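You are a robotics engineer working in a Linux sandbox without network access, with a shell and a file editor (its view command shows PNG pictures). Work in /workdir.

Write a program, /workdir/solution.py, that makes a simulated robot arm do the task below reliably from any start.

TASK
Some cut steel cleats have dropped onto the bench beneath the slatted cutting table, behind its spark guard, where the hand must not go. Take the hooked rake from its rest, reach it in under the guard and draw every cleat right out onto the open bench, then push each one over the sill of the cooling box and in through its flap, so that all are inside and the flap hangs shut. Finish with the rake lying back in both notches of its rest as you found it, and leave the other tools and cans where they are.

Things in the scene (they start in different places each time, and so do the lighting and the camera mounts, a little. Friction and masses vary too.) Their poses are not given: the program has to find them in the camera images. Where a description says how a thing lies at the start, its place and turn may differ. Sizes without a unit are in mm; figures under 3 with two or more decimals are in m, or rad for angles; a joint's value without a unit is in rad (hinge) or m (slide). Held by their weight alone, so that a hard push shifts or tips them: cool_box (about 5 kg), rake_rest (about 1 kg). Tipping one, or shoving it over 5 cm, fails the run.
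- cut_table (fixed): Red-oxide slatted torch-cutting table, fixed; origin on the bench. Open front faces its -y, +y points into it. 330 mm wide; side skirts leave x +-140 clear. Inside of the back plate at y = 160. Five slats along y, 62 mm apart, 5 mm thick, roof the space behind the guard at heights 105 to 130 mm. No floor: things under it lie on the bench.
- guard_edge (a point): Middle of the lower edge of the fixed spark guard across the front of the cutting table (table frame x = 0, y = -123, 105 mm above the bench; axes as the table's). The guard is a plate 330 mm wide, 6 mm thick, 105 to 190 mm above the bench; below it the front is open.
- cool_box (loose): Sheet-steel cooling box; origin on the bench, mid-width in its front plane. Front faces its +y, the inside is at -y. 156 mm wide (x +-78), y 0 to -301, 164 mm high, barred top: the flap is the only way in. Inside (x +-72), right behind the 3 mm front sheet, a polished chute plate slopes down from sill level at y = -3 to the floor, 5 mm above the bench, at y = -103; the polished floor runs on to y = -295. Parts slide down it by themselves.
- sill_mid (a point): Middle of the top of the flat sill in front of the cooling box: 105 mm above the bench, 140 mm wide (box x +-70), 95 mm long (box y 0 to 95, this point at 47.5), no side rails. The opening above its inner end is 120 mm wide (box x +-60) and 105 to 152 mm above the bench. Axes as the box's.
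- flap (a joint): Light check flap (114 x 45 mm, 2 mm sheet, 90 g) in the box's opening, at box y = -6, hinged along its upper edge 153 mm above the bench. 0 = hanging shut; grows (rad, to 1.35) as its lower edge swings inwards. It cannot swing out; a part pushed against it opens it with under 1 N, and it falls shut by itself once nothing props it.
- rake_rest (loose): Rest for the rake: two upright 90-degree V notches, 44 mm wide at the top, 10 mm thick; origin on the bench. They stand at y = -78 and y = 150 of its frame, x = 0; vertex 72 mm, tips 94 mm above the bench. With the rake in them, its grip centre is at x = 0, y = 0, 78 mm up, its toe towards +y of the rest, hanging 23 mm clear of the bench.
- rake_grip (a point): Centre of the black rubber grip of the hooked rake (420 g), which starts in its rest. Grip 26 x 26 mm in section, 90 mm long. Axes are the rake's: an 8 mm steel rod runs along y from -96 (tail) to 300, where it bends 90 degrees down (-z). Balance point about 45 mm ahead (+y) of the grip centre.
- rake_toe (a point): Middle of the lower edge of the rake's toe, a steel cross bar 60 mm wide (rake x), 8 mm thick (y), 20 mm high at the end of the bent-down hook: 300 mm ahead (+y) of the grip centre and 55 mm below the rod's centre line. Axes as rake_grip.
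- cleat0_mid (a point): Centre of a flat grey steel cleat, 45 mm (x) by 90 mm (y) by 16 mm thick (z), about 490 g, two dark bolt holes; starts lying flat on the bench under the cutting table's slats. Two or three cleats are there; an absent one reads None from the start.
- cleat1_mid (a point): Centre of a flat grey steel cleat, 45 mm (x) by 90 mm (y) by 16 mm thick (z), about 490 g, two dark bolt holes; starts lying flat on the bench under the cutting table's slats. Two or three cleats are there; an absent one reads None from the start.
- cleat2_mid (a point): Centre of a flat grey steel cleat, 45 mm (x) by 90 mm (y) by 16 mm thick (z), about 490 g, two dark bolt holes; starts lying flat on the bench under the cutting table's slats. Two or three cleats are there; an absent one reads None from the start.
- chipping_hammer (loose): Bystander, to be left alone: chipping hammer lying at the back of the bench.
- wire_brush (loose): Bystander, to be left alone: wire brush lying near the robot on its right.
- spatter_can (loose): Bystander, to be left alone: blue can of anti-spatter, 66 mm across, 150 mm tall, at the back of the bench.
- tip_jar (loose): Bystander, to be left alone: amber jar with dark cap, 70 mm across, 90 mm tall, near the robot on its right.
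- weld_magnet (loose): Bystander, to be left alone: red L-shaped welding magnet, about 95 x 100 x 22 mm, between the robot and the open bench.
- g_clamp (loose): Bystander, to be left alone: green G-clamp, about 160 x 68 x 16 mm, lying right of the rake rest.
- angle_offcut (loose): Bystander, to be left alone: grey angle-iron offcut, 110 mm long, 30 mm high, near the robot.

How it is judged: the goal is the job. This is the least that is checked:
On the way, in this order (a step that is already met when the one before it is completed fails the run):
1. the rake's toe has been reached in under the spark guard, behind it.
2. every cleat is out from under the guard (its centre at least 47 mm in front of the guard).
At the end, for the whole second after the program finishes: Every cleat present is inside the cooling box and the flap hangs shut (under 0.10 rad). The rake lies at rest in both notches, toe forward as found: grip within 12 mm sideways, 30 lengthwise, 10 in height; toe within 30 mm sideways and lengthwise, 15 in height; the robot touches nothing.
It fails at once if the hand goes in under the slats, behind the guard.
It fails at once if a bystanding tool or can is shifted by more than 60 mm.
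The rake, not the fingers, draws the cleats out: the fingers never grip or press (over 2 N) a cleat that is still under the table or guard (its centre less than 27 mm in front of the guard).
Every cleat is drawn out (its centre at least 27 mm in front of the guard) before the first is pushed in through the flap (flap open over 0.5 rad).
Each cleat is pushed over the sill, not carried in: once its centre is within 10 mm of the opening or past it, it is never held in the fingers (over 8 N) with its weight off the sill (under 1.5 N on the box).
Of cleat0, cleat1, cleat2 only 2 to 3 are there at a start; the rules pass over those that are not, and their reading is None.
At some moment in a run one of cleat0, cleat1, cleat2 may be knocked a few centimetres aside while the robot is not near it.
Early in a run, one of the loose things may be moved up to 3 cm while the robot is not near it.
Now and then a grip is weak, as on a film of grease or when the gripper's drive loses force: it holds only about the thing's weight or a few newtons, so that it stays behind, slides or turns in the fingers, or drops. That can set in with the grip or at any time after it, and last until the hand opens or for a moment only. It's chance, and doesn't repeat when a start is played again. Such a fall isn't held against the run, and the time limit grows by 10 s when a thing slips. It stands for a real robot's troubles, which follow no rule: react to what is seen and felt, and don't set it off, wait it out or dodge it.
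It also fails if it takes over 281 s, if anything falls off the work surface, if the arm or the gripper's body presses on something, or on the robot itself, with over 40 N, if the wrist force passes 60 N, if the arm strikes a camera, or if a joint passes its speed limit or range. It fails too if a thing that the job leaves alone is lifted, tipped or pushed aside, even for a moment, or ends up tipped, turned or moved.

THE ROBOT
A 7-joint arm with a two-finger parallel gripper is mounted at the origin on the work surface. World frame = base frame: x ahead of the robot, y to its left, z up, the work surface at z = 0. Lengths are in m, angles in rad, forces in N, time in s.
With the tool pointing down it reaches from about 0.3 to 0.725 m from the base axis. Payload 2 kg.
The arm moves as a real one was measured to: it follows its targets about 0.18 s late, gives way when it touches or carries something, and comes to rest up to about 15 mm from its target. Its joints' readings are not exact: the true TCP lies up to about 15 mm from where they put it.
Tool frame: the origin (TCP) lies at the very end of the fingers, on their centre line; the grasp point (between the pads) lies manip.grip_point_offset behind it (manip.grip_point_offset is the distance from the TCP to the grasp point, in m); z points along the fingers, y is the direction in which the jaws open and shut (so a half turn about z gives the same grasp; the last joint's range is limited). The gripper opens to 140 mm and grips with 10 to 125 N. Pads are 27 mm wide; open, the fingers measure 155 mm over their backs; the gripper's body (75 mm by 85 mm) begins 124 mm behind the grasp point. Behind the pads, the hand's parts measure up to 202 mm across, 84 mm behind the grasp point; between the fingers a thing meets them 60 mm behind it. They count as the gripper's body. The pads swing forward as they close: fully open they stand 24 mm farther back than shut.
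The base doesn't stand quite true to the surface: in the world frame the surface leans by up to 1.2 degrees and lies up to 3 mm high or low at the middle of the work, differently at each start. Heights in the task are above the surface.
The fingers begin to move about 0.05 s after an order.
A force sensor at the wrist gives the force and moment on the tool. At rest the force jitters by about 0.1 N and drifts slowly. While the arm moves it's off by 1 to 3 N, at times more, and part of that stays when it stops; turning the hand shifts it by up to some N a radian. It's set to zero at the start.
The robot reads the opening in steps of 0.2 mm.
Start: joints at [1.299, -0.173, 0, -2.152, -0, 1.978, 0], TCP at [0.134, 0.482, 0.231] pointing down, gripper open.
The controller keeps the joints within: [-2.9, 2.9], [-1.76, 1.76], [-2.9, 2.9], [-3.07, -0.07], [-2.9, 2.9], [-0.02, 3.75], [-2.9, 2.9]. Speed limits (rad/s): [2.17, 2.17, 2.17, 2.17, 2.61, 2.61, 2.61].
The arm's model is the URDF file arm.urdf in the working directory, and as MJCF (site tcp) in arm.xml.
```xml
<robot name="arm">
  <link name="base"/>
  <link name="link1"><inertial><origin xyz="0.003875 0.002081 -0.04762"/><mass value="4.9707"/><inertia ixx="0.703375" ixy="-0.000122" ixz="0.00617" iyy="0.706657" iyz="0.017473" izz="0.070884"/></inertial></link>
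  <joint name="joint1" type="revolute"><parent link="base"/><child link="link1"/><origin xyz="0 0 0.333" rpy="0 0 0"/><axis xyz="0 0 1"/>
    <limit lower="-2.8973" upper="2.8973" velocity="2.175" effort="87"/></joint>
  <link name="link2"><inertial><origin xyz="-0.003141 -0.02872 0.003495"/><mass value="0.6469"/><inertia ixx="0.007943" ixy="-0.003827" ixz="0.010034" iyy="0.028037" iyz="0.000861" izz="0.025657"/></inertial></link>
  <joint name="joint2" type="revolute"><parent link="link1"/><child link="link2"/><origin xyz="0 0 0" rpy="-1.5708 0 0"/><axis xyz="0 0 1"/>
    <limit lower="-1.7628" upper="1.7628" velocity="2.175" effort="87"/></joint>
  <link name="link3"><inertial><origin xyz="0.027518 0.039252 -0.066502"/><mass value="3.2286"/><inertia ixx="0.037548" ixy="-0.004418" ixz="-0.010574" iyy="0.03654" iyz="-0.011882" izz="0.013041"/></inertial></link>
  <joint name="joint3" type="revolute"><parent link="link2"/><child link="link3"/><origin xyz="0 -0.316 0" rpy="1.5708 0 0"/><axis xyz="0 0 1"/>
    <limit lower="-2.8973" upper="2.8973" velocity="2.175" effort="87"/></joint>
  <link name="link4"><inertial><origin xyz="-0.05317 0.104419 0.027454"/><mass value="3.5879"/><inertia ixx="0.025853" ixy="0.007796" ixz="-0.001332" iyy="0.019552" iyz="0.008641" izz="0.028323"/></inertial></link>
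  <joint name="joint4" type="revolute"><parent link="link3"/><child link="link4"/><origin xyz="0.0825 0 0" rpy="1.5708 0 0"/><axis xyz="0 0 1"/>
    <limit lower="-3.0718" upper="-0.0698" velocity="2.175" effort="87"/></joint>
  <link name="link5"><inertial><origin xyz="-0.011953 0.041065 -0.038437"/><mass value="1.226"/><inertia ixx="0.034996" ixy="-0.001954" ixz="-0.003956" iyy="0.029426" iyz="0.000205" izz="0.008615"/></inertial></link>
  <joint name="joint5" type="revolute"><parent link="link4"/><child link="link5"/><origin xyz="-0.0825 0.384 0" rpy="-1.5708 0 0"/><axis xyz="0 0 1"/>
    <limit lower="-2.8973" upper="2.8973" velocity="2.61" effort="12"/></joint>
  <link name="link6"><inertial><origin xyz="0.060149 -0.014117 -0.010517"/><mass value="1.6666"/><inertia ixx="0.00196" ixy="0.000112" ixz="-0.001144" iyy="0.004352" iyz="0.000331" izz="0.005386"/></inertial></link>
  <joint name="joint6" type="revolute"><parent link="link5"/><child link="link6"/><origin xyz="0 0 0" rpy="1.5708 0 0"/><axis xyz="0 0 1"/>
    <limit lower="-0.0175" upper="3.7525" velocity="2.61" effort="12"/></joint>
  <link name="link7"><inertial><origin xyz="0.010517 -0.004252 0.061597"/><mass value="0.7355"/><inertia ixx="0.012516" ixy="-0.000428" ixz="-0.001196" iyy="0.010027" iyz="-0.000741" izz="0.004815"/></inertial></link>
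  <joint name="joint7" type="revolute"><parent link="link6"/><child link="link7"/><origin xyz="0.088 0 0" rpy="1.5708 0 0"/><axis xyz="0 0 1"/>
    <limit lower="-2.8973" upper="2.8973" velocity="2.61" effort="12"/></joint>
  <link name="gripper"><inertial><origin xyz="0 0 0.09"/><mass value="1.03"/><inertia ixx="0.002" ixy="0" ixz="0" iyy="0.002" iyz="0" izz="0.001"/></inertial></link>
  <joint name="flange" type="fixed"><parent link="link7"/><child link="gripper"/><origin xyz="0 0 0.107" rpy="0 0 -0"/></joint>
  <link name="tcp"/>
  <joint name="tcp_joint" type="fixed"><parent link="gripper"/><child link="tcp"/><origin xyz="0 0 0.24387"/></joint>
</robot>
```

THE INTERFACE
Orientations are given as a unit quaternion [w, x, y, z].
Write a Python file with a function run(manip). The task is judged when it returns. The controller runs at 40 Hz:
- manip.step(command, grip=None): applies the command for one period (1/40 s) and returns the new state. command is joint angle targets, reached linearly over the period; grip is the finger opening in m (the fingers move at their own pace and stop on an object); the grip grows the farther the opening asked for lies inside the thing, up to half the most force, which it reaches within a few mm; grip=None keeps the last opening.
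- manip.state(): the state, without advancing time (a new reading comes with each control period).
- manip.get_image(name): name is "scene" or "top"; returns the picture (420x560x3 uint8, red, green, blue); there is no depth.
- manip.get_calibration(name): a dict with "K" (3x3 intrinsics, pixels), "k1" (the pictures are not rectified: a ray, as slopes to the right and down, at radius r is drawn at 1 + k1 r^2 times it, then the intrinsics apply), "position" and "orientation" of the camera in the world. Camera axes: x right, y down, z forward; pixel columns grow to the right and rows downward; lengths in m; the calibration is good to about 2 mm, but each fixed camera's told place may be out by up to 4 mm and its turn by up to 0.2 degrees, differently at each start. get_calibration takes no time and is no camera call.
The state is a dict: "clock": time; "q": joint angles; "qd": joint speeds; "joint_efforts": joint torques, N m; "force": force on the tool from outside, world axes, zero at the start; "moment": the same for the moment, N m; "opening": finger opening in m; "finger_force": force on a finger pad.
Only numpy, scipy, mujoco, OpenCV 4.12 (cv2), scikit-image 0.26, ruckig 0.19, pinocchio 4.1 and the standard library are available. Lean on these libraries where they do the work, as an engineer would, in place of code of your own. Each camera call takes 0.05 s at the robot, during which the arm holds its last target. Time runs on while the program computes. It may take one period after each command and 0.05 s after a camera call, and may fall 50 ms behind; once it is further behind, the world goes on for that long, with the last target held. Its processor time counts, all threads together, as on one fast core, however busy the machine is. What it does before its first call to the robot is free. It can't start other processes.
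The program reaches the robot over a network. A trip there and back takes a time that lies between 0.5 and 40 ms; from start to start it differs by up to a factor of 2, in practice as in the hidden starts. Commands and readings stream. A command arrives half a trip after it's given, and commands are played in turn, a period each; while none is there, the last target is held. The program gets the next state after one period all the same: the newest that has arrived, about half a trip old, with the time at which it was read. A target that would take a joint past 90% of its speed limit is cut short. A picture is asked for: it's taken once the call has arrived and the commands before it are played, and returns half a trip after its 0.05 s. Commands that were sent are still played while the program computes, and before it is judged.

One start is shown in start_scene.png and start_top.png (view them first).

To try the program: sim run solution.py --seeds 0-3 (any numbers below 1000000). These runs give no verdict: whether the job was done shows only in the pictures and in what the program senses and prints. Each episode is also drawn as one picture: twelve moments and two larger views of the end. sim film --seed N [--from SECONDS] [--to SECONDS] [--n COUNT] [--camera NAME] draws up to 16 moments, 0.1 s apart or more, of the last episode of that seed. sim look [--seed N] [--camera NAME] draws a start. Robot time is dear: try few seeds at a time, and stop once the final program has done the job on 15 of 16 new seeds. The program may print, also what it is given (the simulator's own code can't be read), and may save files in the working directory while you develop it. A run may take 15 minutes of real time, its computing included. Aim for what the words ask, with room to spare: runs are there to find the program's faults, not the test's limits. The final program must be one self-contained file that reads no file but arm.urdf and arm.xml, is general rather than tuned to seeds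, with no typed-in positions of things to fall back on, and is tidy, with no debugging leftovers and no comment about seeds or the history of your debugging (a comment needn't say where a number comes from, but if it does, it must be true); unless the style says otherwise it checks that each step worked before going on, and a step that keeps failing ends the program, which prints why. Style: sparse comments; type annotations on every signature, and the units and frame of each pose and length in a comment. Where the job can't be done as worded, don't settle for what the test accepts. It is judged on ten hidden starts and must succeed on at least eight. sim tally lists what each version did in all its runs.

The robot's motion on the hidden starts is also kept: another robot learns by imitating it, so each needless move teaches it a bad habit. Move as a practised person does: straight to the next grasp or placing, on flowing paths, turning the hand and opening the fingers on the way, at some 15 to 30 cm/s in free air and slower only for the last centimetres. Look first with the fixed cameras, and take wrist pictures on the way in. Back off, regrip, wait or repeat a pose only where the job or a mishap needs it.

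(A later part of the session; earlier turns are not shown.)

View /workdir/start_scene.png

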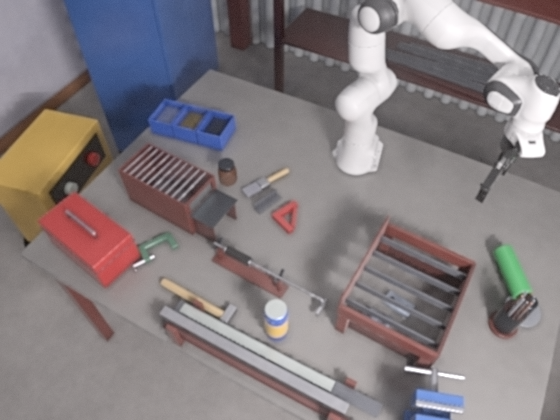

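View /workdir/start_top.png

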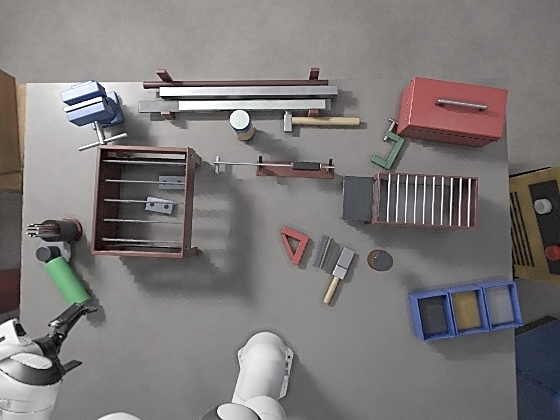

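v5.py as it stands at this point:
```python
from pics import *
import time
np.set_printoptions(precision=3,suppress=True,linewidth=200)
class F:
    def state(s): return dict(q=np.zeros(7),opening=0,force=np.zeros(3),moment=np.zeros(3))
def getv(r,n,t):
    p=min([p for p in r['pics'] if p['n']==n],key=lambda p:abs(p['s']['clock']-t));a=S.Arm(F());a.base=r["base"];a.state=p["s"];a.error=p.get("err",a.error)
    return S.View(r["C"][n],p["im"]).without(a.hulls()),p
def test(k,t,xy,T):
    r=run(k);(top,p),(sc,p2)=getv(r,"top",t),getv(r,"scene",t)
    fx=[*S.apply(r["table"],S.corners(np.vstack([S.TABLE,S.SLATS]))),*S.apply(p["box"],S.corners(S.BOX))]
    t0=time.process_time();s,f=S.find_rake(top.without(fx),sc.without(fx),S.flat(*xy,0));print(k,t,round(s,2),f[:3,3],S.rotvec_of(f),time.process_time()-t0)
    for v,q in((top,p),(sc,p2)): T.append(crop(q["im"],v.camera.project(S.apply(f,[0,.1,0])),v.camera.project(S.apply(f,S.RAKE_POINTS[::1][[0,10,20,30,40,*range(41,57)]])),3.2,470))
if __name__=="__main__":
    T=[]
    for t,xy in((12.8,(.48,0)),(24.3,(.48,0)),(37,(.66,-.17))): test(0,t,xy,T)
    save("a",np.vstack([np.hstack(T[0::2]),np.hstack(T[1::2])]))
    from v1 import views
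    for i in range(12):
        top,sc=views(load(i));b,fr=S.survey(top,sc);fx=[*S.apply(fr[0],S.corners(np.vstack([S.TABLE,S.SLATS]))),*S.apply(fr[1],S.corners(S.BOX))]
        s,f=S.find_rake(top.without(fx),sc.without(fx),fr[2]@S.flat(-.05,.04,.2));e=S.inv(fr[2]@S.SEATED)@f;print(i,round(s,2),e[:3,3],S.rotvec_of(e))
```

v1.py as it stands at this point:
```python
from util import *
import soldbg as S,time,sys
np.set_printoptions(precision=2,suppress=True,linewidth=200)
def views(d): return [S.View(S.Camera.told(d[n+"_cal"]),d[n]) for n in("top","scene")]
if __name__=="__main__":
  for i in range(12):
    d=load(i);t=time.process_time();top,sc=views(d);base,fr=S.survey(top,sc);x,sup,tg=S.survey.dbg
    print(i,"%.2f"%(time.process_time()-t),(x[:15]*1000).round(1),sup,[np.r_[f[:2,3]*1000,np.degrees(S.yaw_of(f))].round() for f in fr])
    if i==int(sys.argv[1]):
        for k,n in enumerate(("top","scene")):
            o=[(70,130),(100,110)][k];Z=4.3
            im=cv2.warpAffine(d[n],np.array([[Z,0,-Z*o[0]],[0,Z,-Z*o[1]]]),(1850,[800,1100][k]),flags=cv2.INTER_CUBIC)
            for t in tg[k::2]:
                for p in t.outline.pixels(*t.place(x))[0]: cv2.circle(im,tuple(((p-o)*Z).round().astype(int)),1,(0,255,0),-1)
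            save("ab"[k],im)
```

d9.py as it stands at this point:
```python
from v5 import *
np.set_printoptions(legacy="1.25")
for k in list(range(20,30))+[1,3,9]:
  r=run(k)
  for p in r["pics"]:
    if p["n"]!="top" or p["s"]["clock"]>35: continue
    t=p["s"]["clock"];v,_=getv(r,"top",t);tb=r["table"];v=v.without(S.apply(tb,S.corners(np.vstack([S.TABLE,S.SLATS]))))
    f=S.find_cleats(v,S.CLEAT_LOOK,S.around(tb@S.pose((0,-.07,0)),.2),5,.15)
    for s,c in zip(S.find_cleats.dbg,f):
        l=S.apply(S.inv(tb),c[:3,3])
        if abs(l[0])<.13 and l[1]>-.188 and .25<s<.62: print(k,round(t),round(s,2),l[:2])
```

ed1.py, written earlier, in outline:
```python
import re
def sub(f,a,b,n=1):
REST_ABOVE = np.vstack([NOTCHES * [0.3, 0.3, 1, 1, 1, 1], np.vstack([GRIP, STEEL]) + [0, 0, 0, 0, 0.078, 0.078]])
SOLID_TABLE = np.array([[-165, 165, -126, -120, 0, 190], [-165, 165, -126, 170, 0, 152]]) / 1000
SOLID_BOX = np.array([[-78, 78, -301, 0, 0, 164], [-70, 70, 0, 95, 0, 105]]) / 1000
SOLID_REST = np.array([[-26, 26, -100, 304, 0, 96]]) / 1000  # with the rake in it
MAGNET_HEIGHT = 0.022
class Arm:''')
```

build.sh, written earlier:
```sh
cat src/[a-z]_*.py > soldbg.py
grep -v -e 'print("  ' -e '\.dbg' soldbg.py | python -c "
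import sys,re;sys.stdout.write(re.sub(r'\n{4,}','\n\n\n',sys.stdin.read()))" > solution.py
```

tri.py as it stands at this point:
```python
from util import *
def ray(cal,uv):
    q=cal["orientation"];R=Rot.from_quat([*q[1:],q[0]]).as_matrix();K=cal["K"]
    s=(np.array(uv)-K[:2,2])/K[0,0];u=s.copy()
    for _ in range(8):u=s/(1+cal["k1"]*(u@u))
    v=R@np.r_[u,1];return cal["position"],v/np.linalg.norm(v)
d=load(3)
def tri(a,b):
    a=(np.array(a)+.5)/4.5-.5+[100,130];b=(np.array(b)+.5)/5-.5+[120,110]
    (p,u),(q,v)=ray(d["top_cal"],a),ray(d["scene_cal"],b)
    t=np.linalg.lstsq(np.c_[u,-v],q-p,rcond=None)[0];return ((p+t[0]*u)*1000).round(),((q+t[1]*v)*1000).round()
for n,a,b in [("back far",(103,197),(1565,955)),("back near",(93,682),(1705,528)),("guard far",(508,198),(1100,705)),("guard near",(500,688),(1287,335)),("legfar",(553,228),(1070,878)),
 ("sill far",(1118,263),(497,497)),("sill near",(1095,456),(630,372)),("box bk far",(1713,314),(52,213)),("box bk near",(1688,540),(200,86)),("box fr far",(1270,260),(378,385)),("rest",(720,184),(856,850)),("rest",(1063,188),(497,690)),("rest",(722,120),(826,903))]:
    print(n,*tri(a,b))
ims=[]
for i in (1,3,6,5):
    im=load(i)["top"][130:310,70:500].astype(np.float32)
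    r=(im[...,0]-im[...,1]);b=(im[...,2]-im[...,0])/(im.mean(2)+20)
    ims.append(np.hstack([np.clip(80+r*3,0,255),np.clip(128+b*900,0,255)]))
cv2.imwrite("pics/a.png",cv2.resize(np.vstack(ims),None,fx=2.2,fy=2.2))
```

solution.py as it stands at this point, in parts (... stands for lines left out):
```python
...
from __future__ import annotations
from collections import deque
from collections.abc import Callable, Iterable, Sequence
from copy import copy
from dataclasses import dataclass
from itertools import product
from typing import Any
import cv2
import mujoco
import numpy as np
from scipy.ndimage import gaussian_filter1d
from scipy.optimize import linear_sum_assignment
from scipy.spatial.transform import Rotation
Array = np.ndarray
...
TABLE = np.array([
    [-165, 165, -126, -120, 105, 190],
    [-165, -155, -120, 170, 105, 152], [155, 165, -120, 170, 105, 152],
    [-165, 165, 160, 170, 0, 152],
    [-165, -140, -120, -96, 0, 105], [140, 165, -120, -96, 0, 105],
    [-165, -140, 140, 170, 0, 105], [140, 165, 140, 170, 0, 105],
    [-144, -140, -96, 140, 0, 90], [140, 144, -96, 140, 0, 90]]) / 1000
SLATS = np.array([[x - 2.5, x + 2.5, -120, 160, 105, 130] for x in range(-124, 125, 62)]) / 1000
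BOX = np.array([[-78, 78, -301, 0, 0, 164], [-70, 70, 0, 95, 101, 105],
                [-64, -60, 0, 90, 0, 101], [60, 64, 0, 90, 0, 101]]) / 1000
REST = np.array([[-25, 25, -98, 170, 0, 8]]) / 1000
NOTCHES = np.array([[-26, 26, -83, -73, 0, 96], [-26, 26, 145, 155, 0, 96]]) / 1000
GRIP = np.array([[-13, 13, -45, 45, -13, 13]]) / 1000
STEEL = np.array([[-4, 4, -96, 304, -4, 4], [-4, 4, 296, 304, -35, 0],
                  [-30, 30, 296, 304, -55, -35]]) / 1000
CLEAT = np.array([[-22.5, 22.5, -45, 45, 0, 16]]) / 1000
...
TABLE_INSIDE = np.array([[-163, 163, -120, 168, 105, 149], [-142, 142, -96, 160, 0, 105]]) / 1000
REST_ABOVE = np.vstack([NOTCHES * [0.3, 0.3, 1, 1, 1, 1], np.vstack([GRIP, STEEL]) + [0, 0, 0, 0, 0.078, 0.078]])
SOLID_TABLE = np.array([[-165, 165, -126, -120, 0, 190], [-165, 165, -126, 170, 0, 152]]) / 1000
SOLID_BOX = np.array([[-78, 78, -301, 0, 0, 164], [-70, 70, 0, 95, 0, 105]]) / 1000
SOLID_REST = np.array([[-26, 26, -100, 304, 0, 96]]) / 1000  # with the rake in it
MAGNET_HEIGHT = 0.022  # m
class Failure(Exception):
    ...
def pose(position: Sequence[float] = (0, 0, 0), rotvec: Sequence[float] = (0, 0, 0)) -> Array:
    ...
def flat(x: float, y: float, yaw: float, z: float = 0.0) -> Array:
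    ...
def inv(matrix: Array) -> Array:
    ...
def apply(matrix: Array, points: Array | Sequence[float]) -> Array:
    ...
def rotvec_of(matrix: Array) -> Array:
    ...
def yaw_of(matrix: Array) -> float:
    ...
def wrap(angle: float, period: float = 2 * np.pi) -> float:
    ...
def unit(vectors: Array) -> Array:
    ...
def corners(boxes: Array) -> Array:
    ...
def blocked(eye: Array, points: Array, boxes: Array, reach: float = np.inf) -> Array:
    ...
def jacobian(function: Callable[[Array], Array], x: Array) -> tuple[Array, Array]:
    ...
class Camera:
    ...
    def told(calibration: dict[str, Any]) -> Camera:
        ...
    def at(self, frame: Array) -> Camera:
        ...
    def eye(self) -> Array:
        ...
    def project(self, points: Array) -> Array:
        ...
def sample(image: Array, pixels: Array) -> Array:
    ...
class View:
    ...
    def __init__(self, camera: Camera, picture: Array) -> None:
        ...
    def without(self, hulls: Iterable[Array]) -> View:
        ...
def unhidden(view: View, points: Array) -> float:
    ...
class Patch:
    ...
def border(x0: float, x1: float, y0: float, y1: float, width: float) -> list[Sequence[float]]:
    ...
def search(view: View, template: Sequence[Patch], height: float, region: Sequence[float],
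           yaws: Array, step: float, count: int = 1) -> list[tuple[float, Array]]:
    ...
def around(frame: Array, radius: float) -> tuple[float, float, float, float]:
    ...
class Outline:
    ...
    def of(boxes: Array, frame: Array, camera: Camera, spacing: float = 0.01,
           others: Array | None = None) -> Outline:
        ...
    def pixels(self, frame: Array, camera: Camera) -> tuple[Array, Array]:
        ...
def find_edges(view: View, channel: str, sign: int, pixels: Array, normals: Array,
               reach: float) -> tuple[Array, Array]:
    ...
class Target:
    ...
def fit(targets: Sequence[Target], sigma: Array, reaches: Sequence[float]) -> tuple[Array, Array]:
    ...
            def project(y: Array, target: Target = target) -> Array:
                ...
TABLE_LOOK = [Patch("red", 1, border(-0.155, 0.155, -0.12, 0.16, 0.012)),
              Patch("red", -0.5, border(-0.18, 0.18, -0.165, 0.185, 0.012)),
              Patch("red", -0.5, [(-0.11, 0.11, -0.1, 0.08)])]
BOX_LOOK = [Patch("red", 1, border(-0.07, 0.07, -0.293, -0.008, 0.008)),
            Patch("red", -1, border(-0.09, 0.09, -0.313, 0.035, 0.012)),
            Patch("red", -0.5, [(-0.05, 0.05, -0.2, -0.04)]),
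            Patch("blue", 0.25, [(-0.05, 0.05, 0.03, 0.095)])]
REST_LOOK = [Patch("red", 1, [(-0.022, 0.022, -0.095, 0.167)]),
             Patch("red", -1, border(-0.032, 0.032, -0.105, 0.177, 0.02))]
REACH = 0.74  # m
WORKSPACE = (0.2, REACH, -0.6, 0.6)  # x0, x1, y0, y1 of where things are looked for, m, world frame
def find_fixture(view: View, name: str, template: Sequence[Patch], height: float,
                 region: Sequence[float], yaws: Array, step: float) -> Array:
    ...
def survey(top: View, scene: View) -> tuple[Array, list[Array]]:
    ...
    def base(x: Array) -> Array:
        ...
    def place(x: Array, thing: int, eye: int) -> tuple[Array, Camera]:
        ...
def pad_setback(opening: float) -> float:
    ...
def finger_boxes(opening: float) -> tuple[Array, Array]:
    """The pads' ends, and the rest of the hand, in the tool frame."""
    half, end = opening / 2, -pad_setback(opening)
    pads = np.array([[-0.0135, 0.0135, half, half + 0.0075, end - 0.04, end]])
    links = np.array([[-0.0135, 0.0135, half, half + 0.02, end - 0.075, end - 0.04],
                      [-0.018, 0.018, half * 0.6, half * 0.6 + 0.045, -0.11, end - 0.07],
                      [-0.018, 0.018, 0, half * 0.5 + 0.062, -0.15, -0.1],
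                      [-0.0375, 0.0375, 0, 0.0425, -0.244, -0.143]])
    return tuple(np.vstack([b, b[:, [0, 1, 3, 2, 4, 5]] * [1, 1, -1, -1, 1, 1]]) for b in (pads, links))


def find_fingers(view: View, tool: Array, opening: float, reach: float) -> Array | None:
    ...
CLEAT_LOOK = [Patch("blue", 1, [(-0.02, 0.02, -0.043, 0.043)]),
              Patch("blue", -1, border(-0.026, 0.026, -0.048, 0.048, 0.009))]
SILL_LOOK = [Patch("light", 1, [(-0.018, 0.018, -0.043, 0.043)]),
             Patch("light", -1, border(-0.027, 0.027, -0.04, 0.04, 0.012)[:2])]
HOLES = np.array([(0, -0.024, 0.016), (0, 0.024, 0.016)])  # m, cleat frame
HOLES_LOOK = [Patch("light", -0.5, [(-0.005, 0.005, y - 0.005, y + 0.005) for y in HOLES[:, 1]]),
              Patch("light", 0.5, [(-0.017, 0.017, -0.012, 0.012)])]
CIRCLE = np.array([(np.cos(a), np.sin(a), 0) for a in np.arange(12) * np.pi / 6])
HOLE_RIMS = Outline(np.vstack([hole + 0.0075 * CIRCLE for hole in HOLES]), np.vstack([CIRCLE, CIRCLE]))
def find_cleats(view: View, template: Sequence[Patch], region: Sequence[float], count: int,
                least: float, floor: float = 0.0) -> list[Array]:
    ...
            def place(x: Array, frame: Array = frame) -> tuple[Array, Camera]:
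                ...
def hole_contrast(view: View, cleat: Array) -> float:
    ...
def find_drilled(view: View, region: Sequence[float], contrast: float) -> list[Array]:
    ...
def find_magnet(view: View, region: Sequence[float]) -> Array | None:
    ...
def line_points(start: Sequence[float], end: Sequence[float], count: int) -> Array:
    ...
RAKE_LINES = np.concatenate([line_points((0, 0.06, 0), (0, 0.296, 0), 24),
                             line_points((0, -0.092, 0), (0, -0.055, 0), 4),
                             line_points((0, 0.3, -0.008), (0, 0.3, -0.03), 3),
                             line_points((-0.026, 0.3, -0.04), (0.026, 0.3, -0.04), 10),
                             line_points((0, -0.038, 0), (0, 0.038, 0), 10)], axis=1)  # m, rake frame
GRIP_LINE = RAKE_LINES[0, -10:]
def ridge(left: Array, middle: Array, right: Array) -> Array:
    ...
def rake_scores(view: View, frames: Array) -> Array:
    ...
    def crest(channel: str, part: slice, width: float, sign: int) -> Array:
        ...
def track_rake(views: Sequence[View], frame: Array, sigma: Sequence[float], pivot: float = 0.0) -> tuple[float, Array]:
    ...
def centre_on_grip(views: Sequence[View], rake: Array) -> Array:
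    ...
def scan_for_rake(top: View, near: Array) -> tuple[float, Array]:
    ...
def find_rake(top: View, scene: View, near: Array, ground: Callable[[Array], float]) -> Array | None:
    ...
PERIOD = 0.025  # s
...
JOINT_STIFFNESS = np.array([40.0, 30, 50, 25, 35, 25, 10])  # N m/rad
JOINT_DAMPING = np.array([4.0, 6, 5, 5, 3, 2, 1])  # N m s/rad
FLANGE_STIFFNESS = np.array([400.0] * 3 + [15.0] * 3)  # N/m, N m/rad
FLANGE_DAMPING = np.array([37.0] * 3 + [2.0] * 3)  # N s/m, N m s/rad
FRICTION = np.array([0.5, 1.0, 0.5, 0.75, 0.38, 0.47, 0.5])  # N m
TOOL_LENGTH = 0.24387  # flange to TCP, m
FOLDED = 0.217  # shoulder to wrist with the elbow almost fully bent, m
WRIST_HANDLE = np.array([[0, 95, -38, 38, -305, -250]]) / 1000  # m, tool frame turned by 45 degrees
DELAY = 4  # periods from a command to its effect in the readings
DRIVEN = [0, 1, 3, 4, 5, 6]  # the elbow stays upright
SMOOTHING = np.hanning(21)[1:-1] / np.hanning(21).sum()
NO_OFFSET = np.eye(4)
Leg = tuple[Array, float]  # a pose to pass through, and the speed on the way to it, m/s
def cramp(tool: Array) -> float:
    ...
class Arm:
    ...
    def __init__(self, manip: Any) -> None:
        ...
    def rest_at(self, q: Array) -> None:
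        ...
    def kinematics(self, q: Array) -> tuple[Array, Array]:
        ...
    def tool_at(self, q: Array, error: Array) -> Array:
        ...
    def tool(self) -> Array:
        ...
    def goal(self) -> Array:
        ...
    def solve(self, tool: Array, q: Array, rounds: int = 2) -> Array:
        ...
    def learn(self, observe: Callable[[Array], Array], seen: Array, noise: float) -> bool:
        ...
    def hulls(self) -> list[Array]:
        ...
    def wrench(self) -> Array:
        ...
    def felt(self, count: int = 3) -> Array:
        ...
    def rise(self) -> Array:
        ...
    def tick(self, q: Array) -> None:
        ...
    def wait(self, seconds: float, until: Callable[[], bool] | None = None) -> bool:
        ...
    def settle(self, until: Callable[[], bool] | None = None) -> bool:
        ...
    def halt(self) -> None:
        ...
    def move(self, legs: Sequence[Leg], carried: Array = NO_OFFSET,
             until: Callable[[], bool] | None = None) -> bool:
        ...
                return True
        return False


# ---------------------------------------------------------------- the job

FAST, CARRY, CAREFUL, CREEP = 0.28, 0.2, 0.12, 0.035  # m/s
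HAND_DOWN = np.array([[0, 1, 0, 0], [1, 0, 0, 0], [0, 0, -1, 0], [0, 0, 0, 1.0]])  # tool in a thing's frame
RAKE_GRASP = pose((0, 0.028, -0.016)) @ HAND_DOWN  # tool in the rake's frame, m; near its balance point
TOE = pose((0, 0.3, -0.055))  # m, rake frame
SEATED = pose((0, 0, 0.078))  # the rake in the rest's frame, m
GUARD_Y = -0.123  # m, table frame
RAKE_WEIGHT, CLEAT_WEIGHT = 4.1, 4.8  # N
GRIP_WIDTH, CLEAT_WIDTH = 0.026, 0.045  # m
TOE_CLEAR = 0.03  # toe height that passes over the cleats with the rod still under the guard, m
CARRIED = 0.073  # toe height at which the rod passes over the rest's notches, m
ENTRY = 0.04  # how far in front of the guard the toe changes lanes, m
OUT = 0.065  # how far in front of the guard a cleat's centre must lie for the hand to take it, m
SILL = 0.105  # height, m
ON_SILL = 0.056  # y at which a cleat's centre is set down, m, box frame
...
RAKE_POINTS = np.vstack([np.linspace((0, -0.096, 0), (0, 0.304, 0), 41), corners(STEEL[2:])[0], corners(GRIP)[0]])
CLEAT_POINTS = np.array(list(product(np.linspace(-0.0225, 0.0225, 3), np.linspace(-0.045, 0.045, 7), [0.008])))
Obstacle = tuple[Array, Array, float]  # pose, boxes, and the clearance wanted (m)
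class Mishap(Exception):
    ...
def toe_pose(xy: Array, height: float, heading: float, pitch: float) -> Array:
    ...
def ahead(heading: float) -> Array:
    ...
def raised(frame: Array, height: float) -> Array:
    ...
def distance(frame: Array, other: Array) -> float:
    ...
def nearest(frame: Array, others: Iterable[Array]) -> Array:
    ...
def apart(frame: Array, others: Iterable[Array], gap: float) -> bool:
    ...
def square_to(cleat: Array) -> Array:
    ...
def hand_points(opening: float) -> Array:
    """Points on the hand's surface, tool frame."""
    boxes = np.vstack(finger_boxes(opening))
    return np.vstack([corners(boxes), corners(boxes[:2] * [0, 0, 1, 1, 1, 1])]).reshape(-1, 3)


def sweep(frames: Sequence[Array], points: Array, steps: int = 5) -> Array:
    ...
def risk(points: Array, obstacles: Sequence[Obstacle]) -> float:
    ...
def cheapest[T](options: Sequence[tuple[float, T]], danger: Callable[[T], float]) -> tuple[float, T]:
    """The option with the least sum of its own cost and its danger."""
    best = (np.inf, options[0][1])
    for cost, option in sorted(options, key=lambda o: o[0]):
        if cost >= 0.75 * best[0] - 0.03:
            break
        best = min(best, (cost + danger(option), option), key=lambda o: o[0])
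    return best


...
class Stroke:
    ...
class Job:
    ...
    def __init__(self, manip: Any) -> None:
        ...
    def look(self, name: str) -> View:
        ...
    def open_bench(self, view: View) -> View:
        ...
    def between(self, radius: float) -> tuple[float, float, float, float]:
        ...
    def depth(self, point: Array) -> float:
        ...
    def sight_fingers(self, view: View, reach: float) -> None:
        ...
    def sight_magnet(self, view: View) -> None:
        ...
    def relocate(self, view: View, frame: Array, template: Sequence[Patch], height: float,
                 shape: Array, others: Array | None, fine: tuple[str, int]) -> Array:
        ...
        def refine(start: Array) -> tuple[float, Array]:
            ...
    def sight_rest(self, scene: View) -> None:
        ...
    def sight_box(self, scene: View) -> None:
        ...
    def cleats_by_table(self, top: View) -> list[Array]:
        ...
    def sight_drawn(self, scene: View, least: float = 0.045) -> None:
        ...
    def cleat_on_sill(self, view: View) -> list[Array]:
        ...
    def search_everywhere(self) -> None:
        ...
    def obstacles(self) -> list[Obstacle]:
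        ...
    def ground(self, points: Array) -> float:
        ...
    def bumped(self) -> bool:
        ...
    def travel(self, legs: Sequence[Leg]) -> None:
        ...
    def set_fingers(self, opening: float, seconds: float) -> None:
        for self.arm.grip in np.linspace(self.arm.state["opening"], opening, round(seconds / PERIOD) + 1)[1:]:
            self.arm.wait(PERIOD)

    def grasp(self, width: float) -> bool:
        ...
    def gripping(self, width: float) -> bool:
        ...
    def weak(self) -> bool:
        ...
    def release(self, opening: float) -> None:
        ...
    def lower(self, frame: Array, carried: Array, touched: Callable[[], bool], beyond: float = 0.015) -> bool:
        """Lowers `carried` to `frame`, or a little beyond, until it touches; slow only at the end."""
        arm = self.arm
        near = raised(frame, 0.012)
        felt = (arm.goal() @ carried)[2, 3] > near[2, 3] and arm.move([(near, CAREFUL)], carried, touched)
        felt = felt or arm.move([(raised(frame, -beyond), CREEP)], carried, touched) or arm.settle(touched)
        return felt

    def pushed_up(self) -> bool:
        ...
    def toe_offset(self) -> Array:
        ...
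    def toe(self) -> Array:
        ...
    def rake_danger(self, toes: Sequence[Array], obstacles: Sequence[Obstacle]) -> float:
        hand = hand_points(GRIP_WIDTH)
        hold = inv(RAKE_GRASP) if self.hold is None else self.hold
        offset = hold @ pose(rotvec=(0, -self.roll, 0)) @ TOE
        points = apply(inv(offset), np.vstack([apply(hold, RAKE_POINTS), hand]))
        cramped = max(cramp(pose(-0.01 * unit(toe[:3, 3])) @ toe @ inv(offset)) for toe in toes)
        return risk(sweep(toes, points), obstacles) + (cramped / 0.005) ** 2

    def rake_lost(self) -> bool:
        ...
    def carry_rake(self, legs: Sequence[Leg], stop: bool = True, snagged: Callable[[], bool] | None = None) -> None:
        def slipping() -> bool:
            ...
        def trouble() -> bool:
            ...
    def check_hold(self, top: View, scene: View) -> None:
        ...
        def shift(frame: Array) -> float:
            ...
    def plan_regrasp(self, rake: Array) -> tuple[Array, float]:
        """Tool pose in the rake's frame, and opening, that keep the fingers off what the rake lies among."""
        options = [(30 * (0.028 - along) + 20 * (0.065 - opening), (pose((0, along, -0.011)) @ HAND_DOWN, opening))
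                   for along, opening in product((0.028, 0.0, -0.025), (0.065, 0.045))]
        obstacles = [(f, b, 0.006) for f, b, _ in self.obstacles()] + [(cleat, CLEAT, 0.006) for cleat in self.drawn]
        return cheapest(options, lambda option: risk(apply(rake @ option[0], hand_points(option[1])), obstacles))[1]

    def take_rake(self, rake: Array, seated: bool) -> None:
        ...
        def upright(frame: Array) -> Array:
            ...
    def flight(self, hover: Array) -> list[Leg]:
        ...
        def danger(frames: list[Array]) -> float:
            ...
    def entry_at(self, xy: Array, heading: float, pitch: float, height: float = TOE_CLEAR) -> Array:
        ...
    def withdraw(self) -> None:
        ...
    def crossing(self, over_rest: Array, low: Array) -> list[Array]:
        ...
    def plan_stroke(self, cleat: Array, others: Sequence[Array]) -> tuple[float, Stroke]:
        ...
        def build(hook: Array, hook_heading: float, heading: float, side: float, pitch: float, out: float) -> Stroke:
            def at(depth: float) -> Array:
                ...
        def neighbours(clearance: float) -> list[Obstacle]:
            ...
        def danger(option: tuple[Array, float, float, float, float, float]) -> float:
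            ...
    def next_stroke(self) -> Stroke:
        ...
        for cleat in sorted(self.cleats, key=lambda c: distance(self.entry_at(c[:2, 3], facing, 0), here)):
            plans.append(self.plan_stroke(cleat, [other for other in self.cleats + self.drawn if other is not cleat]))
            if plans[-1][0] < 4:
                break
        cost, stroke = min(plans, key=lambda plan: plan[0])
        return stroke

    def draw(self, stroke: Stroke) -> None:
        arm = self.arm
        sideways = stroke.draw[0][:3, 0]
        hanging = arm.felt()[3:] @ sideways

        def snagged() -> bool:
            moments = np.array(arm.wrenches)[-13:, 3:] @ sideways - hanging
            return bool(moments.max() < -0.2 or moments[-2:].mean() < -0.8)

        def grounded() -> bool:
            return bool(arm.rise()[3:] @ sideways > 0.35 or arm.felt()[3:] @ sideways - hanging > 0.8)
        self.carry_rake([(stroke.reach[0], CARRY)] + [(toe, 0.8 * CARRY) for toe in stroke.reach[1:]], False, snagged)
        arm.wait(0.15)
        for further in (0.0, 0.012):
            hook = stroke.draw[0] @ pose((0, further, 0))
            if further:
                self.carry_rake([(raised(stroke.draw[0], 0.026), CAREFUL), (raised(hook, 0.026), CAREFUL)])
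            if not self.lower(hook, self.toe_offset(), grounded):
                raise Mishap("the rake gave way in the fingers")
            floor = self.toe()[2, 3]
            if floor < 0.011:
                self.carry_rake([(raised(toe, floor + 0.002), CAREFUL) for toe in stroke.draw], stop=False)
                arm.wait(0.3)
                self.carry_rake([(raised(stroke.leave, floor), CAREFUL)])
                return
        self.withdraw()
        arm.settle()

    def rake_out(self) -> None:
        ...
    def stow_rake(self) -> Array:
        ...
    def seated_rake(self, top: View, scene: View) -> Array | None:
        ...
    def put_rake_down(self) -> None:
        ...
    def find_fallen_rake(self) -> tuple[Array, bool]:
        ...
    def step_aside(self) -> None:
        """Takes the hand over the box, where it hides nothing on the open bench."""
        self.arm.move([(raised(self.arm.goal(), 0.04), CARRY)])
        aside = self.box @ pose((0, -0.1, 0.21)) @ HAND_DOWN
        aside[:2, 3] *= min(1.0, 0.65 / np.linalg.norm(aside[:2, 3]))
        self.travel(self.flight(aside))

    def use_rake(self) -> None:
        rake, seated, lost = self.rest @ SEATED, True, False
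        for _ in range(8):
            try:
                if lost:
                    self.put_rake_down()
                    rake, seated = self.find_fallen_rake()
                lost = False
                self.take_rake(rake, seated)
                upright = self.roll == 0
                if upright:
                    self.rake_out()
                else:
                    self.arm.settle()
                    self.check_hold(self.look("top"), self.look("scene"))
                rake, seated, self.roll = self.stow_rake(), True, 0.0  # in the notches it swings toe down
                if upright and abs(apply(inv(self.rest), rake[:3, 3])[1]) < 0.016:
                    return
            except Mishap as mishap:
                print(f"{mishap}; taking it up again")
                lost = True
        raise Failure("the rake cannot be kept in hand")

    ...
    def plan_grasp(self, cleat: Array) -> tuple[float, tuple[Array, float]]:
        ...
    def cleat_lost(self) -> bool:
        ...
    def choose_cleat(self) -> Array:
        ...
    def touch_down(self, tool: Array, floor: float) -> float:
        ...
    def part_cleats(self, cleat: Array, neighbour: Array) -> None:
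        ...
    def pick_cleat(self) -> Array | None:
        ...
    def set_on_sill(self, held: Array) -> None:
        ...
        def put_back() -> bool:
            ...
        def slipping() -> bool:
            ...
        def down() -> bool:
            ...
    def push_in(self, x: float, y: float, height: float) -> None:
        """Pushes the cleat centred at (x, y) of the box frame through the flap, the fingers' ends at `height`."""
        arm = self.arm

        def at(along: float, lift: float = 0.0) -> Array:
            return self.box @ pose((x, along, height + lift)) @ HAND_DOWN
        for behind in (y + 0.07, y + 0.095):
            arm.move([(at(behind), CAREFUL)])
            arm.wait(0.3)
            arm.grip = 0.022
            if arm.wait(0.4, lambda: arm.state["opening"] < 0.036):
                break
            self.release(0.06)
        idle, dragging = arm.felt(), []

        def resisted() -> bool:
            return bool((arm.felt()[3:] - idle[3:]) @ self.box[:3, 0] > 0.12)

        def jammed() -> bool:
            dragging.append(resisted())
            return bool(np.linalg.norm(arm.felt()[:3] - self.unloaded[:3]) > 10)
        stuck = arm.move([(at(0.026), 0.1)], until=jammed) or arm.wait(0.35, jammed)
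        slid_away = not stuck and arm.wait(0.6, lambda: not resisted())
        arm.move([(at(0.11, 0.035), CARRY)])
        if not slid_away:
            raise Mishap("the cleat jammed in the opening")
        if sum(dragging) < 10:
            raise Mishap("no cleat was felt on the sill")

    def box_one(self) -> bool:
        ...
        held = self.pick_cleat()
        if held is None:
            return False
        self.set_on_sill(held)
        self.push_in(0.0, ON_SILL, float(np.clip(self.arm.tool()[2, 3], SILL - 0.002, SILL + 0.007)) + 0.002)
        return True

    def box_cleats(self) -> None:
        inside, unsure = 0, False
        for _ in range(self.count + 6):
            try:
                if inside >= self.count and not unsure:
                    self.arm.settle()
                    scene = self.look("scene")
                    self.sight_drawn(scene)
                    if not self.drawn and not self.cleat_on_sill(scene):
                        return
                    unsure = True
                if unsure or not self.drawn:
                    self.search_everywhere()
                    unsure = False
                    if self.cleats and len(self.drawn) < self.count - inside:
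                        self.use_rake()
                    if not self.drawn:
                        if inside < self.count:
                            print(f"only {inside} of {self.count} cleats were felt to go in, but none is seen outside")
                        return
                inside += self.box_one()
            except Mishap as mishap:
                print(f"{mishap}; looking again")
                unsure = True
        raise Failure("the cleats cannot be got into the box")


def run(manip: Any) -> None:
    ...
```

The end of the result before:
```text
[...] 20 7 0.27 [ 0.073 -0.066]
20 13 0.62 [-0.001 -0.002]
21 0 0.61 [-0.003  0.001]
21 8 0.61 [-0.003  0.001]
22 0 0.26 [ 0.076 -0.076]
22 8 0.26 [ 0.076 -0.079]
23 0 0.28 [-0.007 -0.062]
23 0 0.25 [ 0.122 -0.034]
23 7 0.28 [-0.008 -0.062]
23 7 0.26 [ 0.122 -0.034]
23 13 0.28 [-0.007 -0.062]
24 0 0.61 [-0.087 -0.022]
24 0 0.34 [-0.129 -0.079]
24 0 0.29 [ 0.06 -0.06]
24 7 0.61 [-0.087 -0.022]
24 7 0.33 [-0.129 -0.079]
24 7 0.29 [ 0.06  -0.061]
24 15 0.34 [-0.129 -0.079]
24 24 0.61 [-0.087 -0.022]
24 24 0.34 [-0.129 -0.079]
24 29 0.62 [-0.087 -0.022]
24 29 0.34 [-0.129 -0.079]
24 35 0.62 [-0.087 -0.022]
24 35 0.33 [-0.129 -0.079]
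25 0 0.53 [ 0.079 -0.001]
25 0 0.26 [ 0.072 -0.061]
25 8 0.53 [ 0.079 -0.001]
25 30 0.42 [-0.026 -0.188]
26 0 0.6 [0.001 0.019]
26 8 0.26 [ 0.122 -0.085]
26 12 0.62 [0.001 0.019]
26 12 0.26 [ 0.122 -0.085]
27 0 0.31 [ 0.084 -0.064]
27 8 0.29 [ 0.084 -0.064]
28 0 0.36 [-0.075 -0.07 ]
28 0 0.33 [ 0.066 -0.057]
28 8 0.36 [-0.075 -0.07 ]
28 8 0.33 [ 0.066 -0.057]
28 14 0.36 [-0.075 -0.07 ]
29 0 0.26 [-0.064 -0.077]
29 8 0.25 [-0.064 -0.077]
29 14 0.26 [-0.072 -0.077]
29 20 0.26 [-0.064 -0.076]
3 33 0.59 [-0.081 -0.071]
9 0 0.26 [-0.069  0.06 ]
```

```bash
cd /workdir && cat > d9.py <<'E'
from v5 import *
from v1 import views,load
np.set_printoptions(legacy="1.25")
out=[]
def go(v,tb,k):
    v=v.without(S.apply(tb,S.corners(np.vstack([S.TABLE,S.SLATS]))))
    f=S.find_cleats(v,S.CLEAT_LOOK,S.around(tb@S.pose((0,-.07,0)),.2),5,.15)
    for s,c in zip(S.find_cleats.dbg,f):
        l=S.apply(S.inv(tb),c[:3,3])
        px=v.camera.project(S.apply(c,S.HOLES[:,None]+np.vstack([(0,0,0),.014*S.CIRCLE])))
        if abs(l[0])<.13 and l[1]>-.188 and .25<s: out.append((round(s,2),round(S.hole_contrast(v,c),2),int((S.sample(v.clear,px).mean(1)>.8).sum()),k))
for k in list(range(20,30)): r=run(k);go(getv(r,"top",0)[0],r["table"],k)
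for i in range(12):
    top,sc=views(load(i));b,fr=S.survey(top,sc);go(top,fr[0],i)
print(sorted(out))
E
python d9.py
```

```text
[(0.25, -0.1, 1, 23), (0.25, 0.0, 0, 3), (0.25, 0.0, 0, 5), (0.26, -2.32, 1, 25), (0.26, -1.69, 1, 22), (0.26, 0.0, 0, 29), (0.27, 0.0, 0, 2), (0.27, 0.0, 0, 20), (0.28, 0.0, 0, 6), (0.28, 0.0, 0, 23), (0.29, -1.68, 1, 24), (0.29, 0.0, 0, 8), (0.29, 0.0, 0, 11), (0.31, 0.0, 0, 0), (0.31, 0.0, 0, 27), (0.33, 0.0, 0, 28), (0.34, 0.0, 0, 24), (0.36, -1.52, 1, 28), (0.36, 0.0, 0, 11), (0.53, 0.51, 1, 25), (0.6, 0.28, 2, 10), (0.6, 0.37, 1, 26), (0.61, 0.0, 0, 20), (0.61, 0.0, 0, 21), (0.61, 0.35, 2, 24), (0.61, 0.37, 1, 10), (0.62, 0.0, 0, 4), (0.63, 0.0, 0, 4), (0.64, 0.0, 0, 6), (0.64, 0.0, 0, 7), (0.65, 0.0, 0, 21), (0.66, 0.0, 0, 0), (0.66, 0.0, 0, 0), (0.66, 0.0, 0, 2), (0.66, 0.0, 0, 2), (0.66, 0.0, 0, 26), (0.67, 0.0, 0, 1), (0.67, 0.0, 0, 2), (0.67, 0.0, 0, 7), (0.67, 0.0, 0, 24), (0.67, 0.0, 0, 25), (0.67, 0.49, 1, 9), (0.68, 0.0, 0, 6), (0.68, 0.0, 0, 11), (0.68, 0.0, 0, 23), (0.68, 0.47, 1, 26), (0.68, 0.55, 1, 29), (0.68, 0.58, 1, 5), (0.69, 0.0, 0, 3), (0.69, 0.0, 0, 4), (0.69, 0.0, 0, 20), (0.69, 0.0, 0, 25), (0.69, 0.58, 1, 22), (0.7, 0.0, 0, 28), (0.71, 0.0, 0, 3), (0.71, 0.0, 0, 23), (0.71, 0.0, 0, 27), (0.72, 0.0, 0, 6), (0.72, 0.0, 0, 11), (0.72, 0.0, 0, 11), (0.73, 0.0, 0, 5), (0.73, 0.0, 0, 8), (0.73, 0.0, 0, 9), (0.73, 0.0, 0, 27), (0.73, 0.0, 0, 29), (0.73, 0.53, 2, 28), (0.74, 0.0, 0, 22), (0.74, 0.0, 0, 24), (0.74, 0.0, 0, 27), (0.74, 0.0, 0, 29), (0.75, 0.0, 0, 0), (0.77, 0.0, 0, 5), (0.77, 0.0, 0, 8), (0.78, 0.0, 0, 9), (0.78, 0.0, 0, 22), (0.82, 0.63, 2, 1)]
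```

```bash
cd /workdir && cat > ed14.py <<'E'
from ed1 import *
import re
sub(D,'''"""The option with the least sum of its own cost and its danger."""''','''"""The option with about the least sum of its own cost and its danger, and that sum."""''')
s=open(D).read()
s=re.sub(r'found = (find_cleats\(only_sill.*)\n.*print.*\n        return found',r'return \1',s)
s=re.sub(r'cost, stroke = (min\(plans.*)\n.*print.*\n        return stroke',r'return \1[1]',s)
open(D,"w").write(s)
sub(D,'''        for self.arm.grip in np.linspace(self.arm.state["opening"], opening, round(seconds / PERIOD) + 1)[1:]:
''','''        for step in np.linspace(self.arm.state["opening"], opening, round(seconds / PERIOD) + 1)[1:]:
            self.arm.grip = step
''')
sub(D,'''        felt = felt or arm.move([(raised(frame, -beyond), CREEP)], carried, touched) or arm.settle(touched)
        return felt''','''        return felt or arm.move([(raised(frame, -beyond), CREEP)], carried, touched) or arm.settle(touched)''')
sub(D,'''        hold = inv(RAKE_GRASP) if self.hold is None else self.hold
        offset = hold @ pose(rotvec=(0, -self.roll, 0)) @ TOE
        points = apply(inv(offset), np.vstack([apply(hold, RAKE_POINTS), hand]))''','''        offset = self.toe_offset()
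        points = apply(inv(offset), np.vstack([apply(self.hold, RAKE_POINTS), hand]))''')
sub(D,'''        hand = hand_points(GRIP_WIDTH)
''','''        """Risk to the rake and the hand as the toe passes through these poses."""
        hand = hand_points(GRIP_WIDTH)
''')
sub(D,'''    def draw(self, stroke: Stroke) -> None:
''','''    def draw(self, stroke: Stroke) -> None:
        """Reaches over a cleat, feels for the bench behind it and pulls."""
''')
sub(D,'''            if floor < 0.011:
''','''            if floor < 0.011:  # else the toe has come down on the cleat
''')
sub(D,'''    def use_rake(self) -> None:
''','''    def use_rake(self) -> None:
        """Takes the rake, draws the cleats out and lays it back."""
''')
sub(D,'''    def box_cleats(self) -> None:
''','''    def box_cleats(self) -> None:
        """Puts cleats into the box until none is seen outside."""
''')
sub(D,'"""Points on the hand\'s surface, tool frame."""','"""Points on the hand\'s surface, m, tool frame."""')
sub(D,"# tool in a thing's frame","# tool's turn in a thing's frame")
sub(B,"and the rest of the hand, in the tool frame.","and the rest of the hand; boxes in m, tool frame.")
sub(D,'''(x, y) of the box frame through the flap, the fingers' ends at `height`."""''','''(x, y) through the flap, the fingers' ends at `height`; m, box frame."""''')
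sub(D,'''"""Tool pose in the rake's frame, and opening, that keep the fingers off what the rake lies among."""''','''"""Tool pose (m, rake frame) and opening (m) that keep the fingers off what the rake lies among."""''')
E
python ed14.py; sh build.sh; python -m pyflakes solution.py; awk 'length>120{print NR": "$0}' solution.py
python - <<'E'
import ast
t=ast.parse(open("/workdir/solution.py").read())
for n in ast.walk(t):
    if isinstance(n,ast.FunctionDef):
        if n.returns is None or any(a.annotation is None and a.arg!="self" for a in n.args.args): print("unannotated",n.name)
import re;s=open("/workdir/solution.py").read()
for name in set(re.findall(r"def (\w+)",s))|set(re.findall(r"^([A-Z_]+) =",s,re.M)):
    if len(re.findall(r"\b%s\b"%name,s))<2: print("unused",name)
E
grep -n -i -e dbg -e seed solution.py; sim run solution.py --seeds 100-103
```

```text
seed 100: ran (62.06 s, 1.68 s of it while the program computed)
  peaks (forces smoothed over 0.04 s; joint_speed as a share of its limit): {'wrist_N': 14.18, 'joint_speed': 0.56}
  printed:
    finished
seed 101: ran (53.07 s, 1.55 s of it while the program computed)
  peaks (forces smoothed over 0.04 s; joint_speed as a share of its limit): {'wrist_N': 15.73, 'joint_speed': 0.52}
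  printed:
    the cleat slipped; looking again
    finished
seed 102: ran (44.74 s, 1.31 s of it while the program computed)
  peaks (forces smoothed over 0.04 s; joint_speed as a share of its limit): {'wrist_N': 9.75, 'joint_speed': 0.42}
  printed:
    finished
seed 103: ran (78.58 s, 2.14 s of it while the program computed)
  peaks (forces smoothed over 0.04 s; joint_speed as a share of its limit): {'wrist_N': 15.14, 'joint_speed': 0.48}
  printed:
    the cleat slipped; looking again
    the cleat slipped; looking again
    finished
seed 100 drawn, picture: /workdir/pics/film_46_100.png
seed 101 drawn, picture: /workdir/pics/film_46_101.png
seed 102 drawn, picture: /workdir/pics/film_46_102.png
seed 103 drawn, picture: /workdir/pics/film_46_103.png
4 run
```

```bash
cd /workdir && cat > fe.py <<'E'
import cv2,sys,glob,numpy as np,os
rows=[]
for k in sys.argv[1:]:
    im=cv2.imread(max(glob.glob(f"pics/film_*_{k}.png"),key=os.path.getmtime))[675:]
    a=cv2.resize(im[110:340,110:560],None,fx=2,fy=2,interpolation=cv2.INTER_CUBIC);b=cv2.resize(im[110:340,690:1110],None,fx=2,fy=2,interpolation=cv2.INTER_CUBIC)
    r=np.hstack([a,b]);cv2.putText(r,k,(5,25),0,.9,(0,255,255),2);rows.append(r)
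cv2.imwrite("pics/a.png",np.vstack(rows))
E
python fe.py 100 101 102 103; sim tally | tail -2
```

View /workdir/pics/a.png

```text
version 21, cur.py: 1 runs, on seeds 22; peak wrist force 18 N, highest fall 21 mm, largest shift of a thing to be left alone 0 mm
version 22, solution.py as it stands: 4 runs, on seeds 100-103; peak wrist force 16 N, highest fall 22 mm, largest shift of a thing to be left alone 0 mm
```

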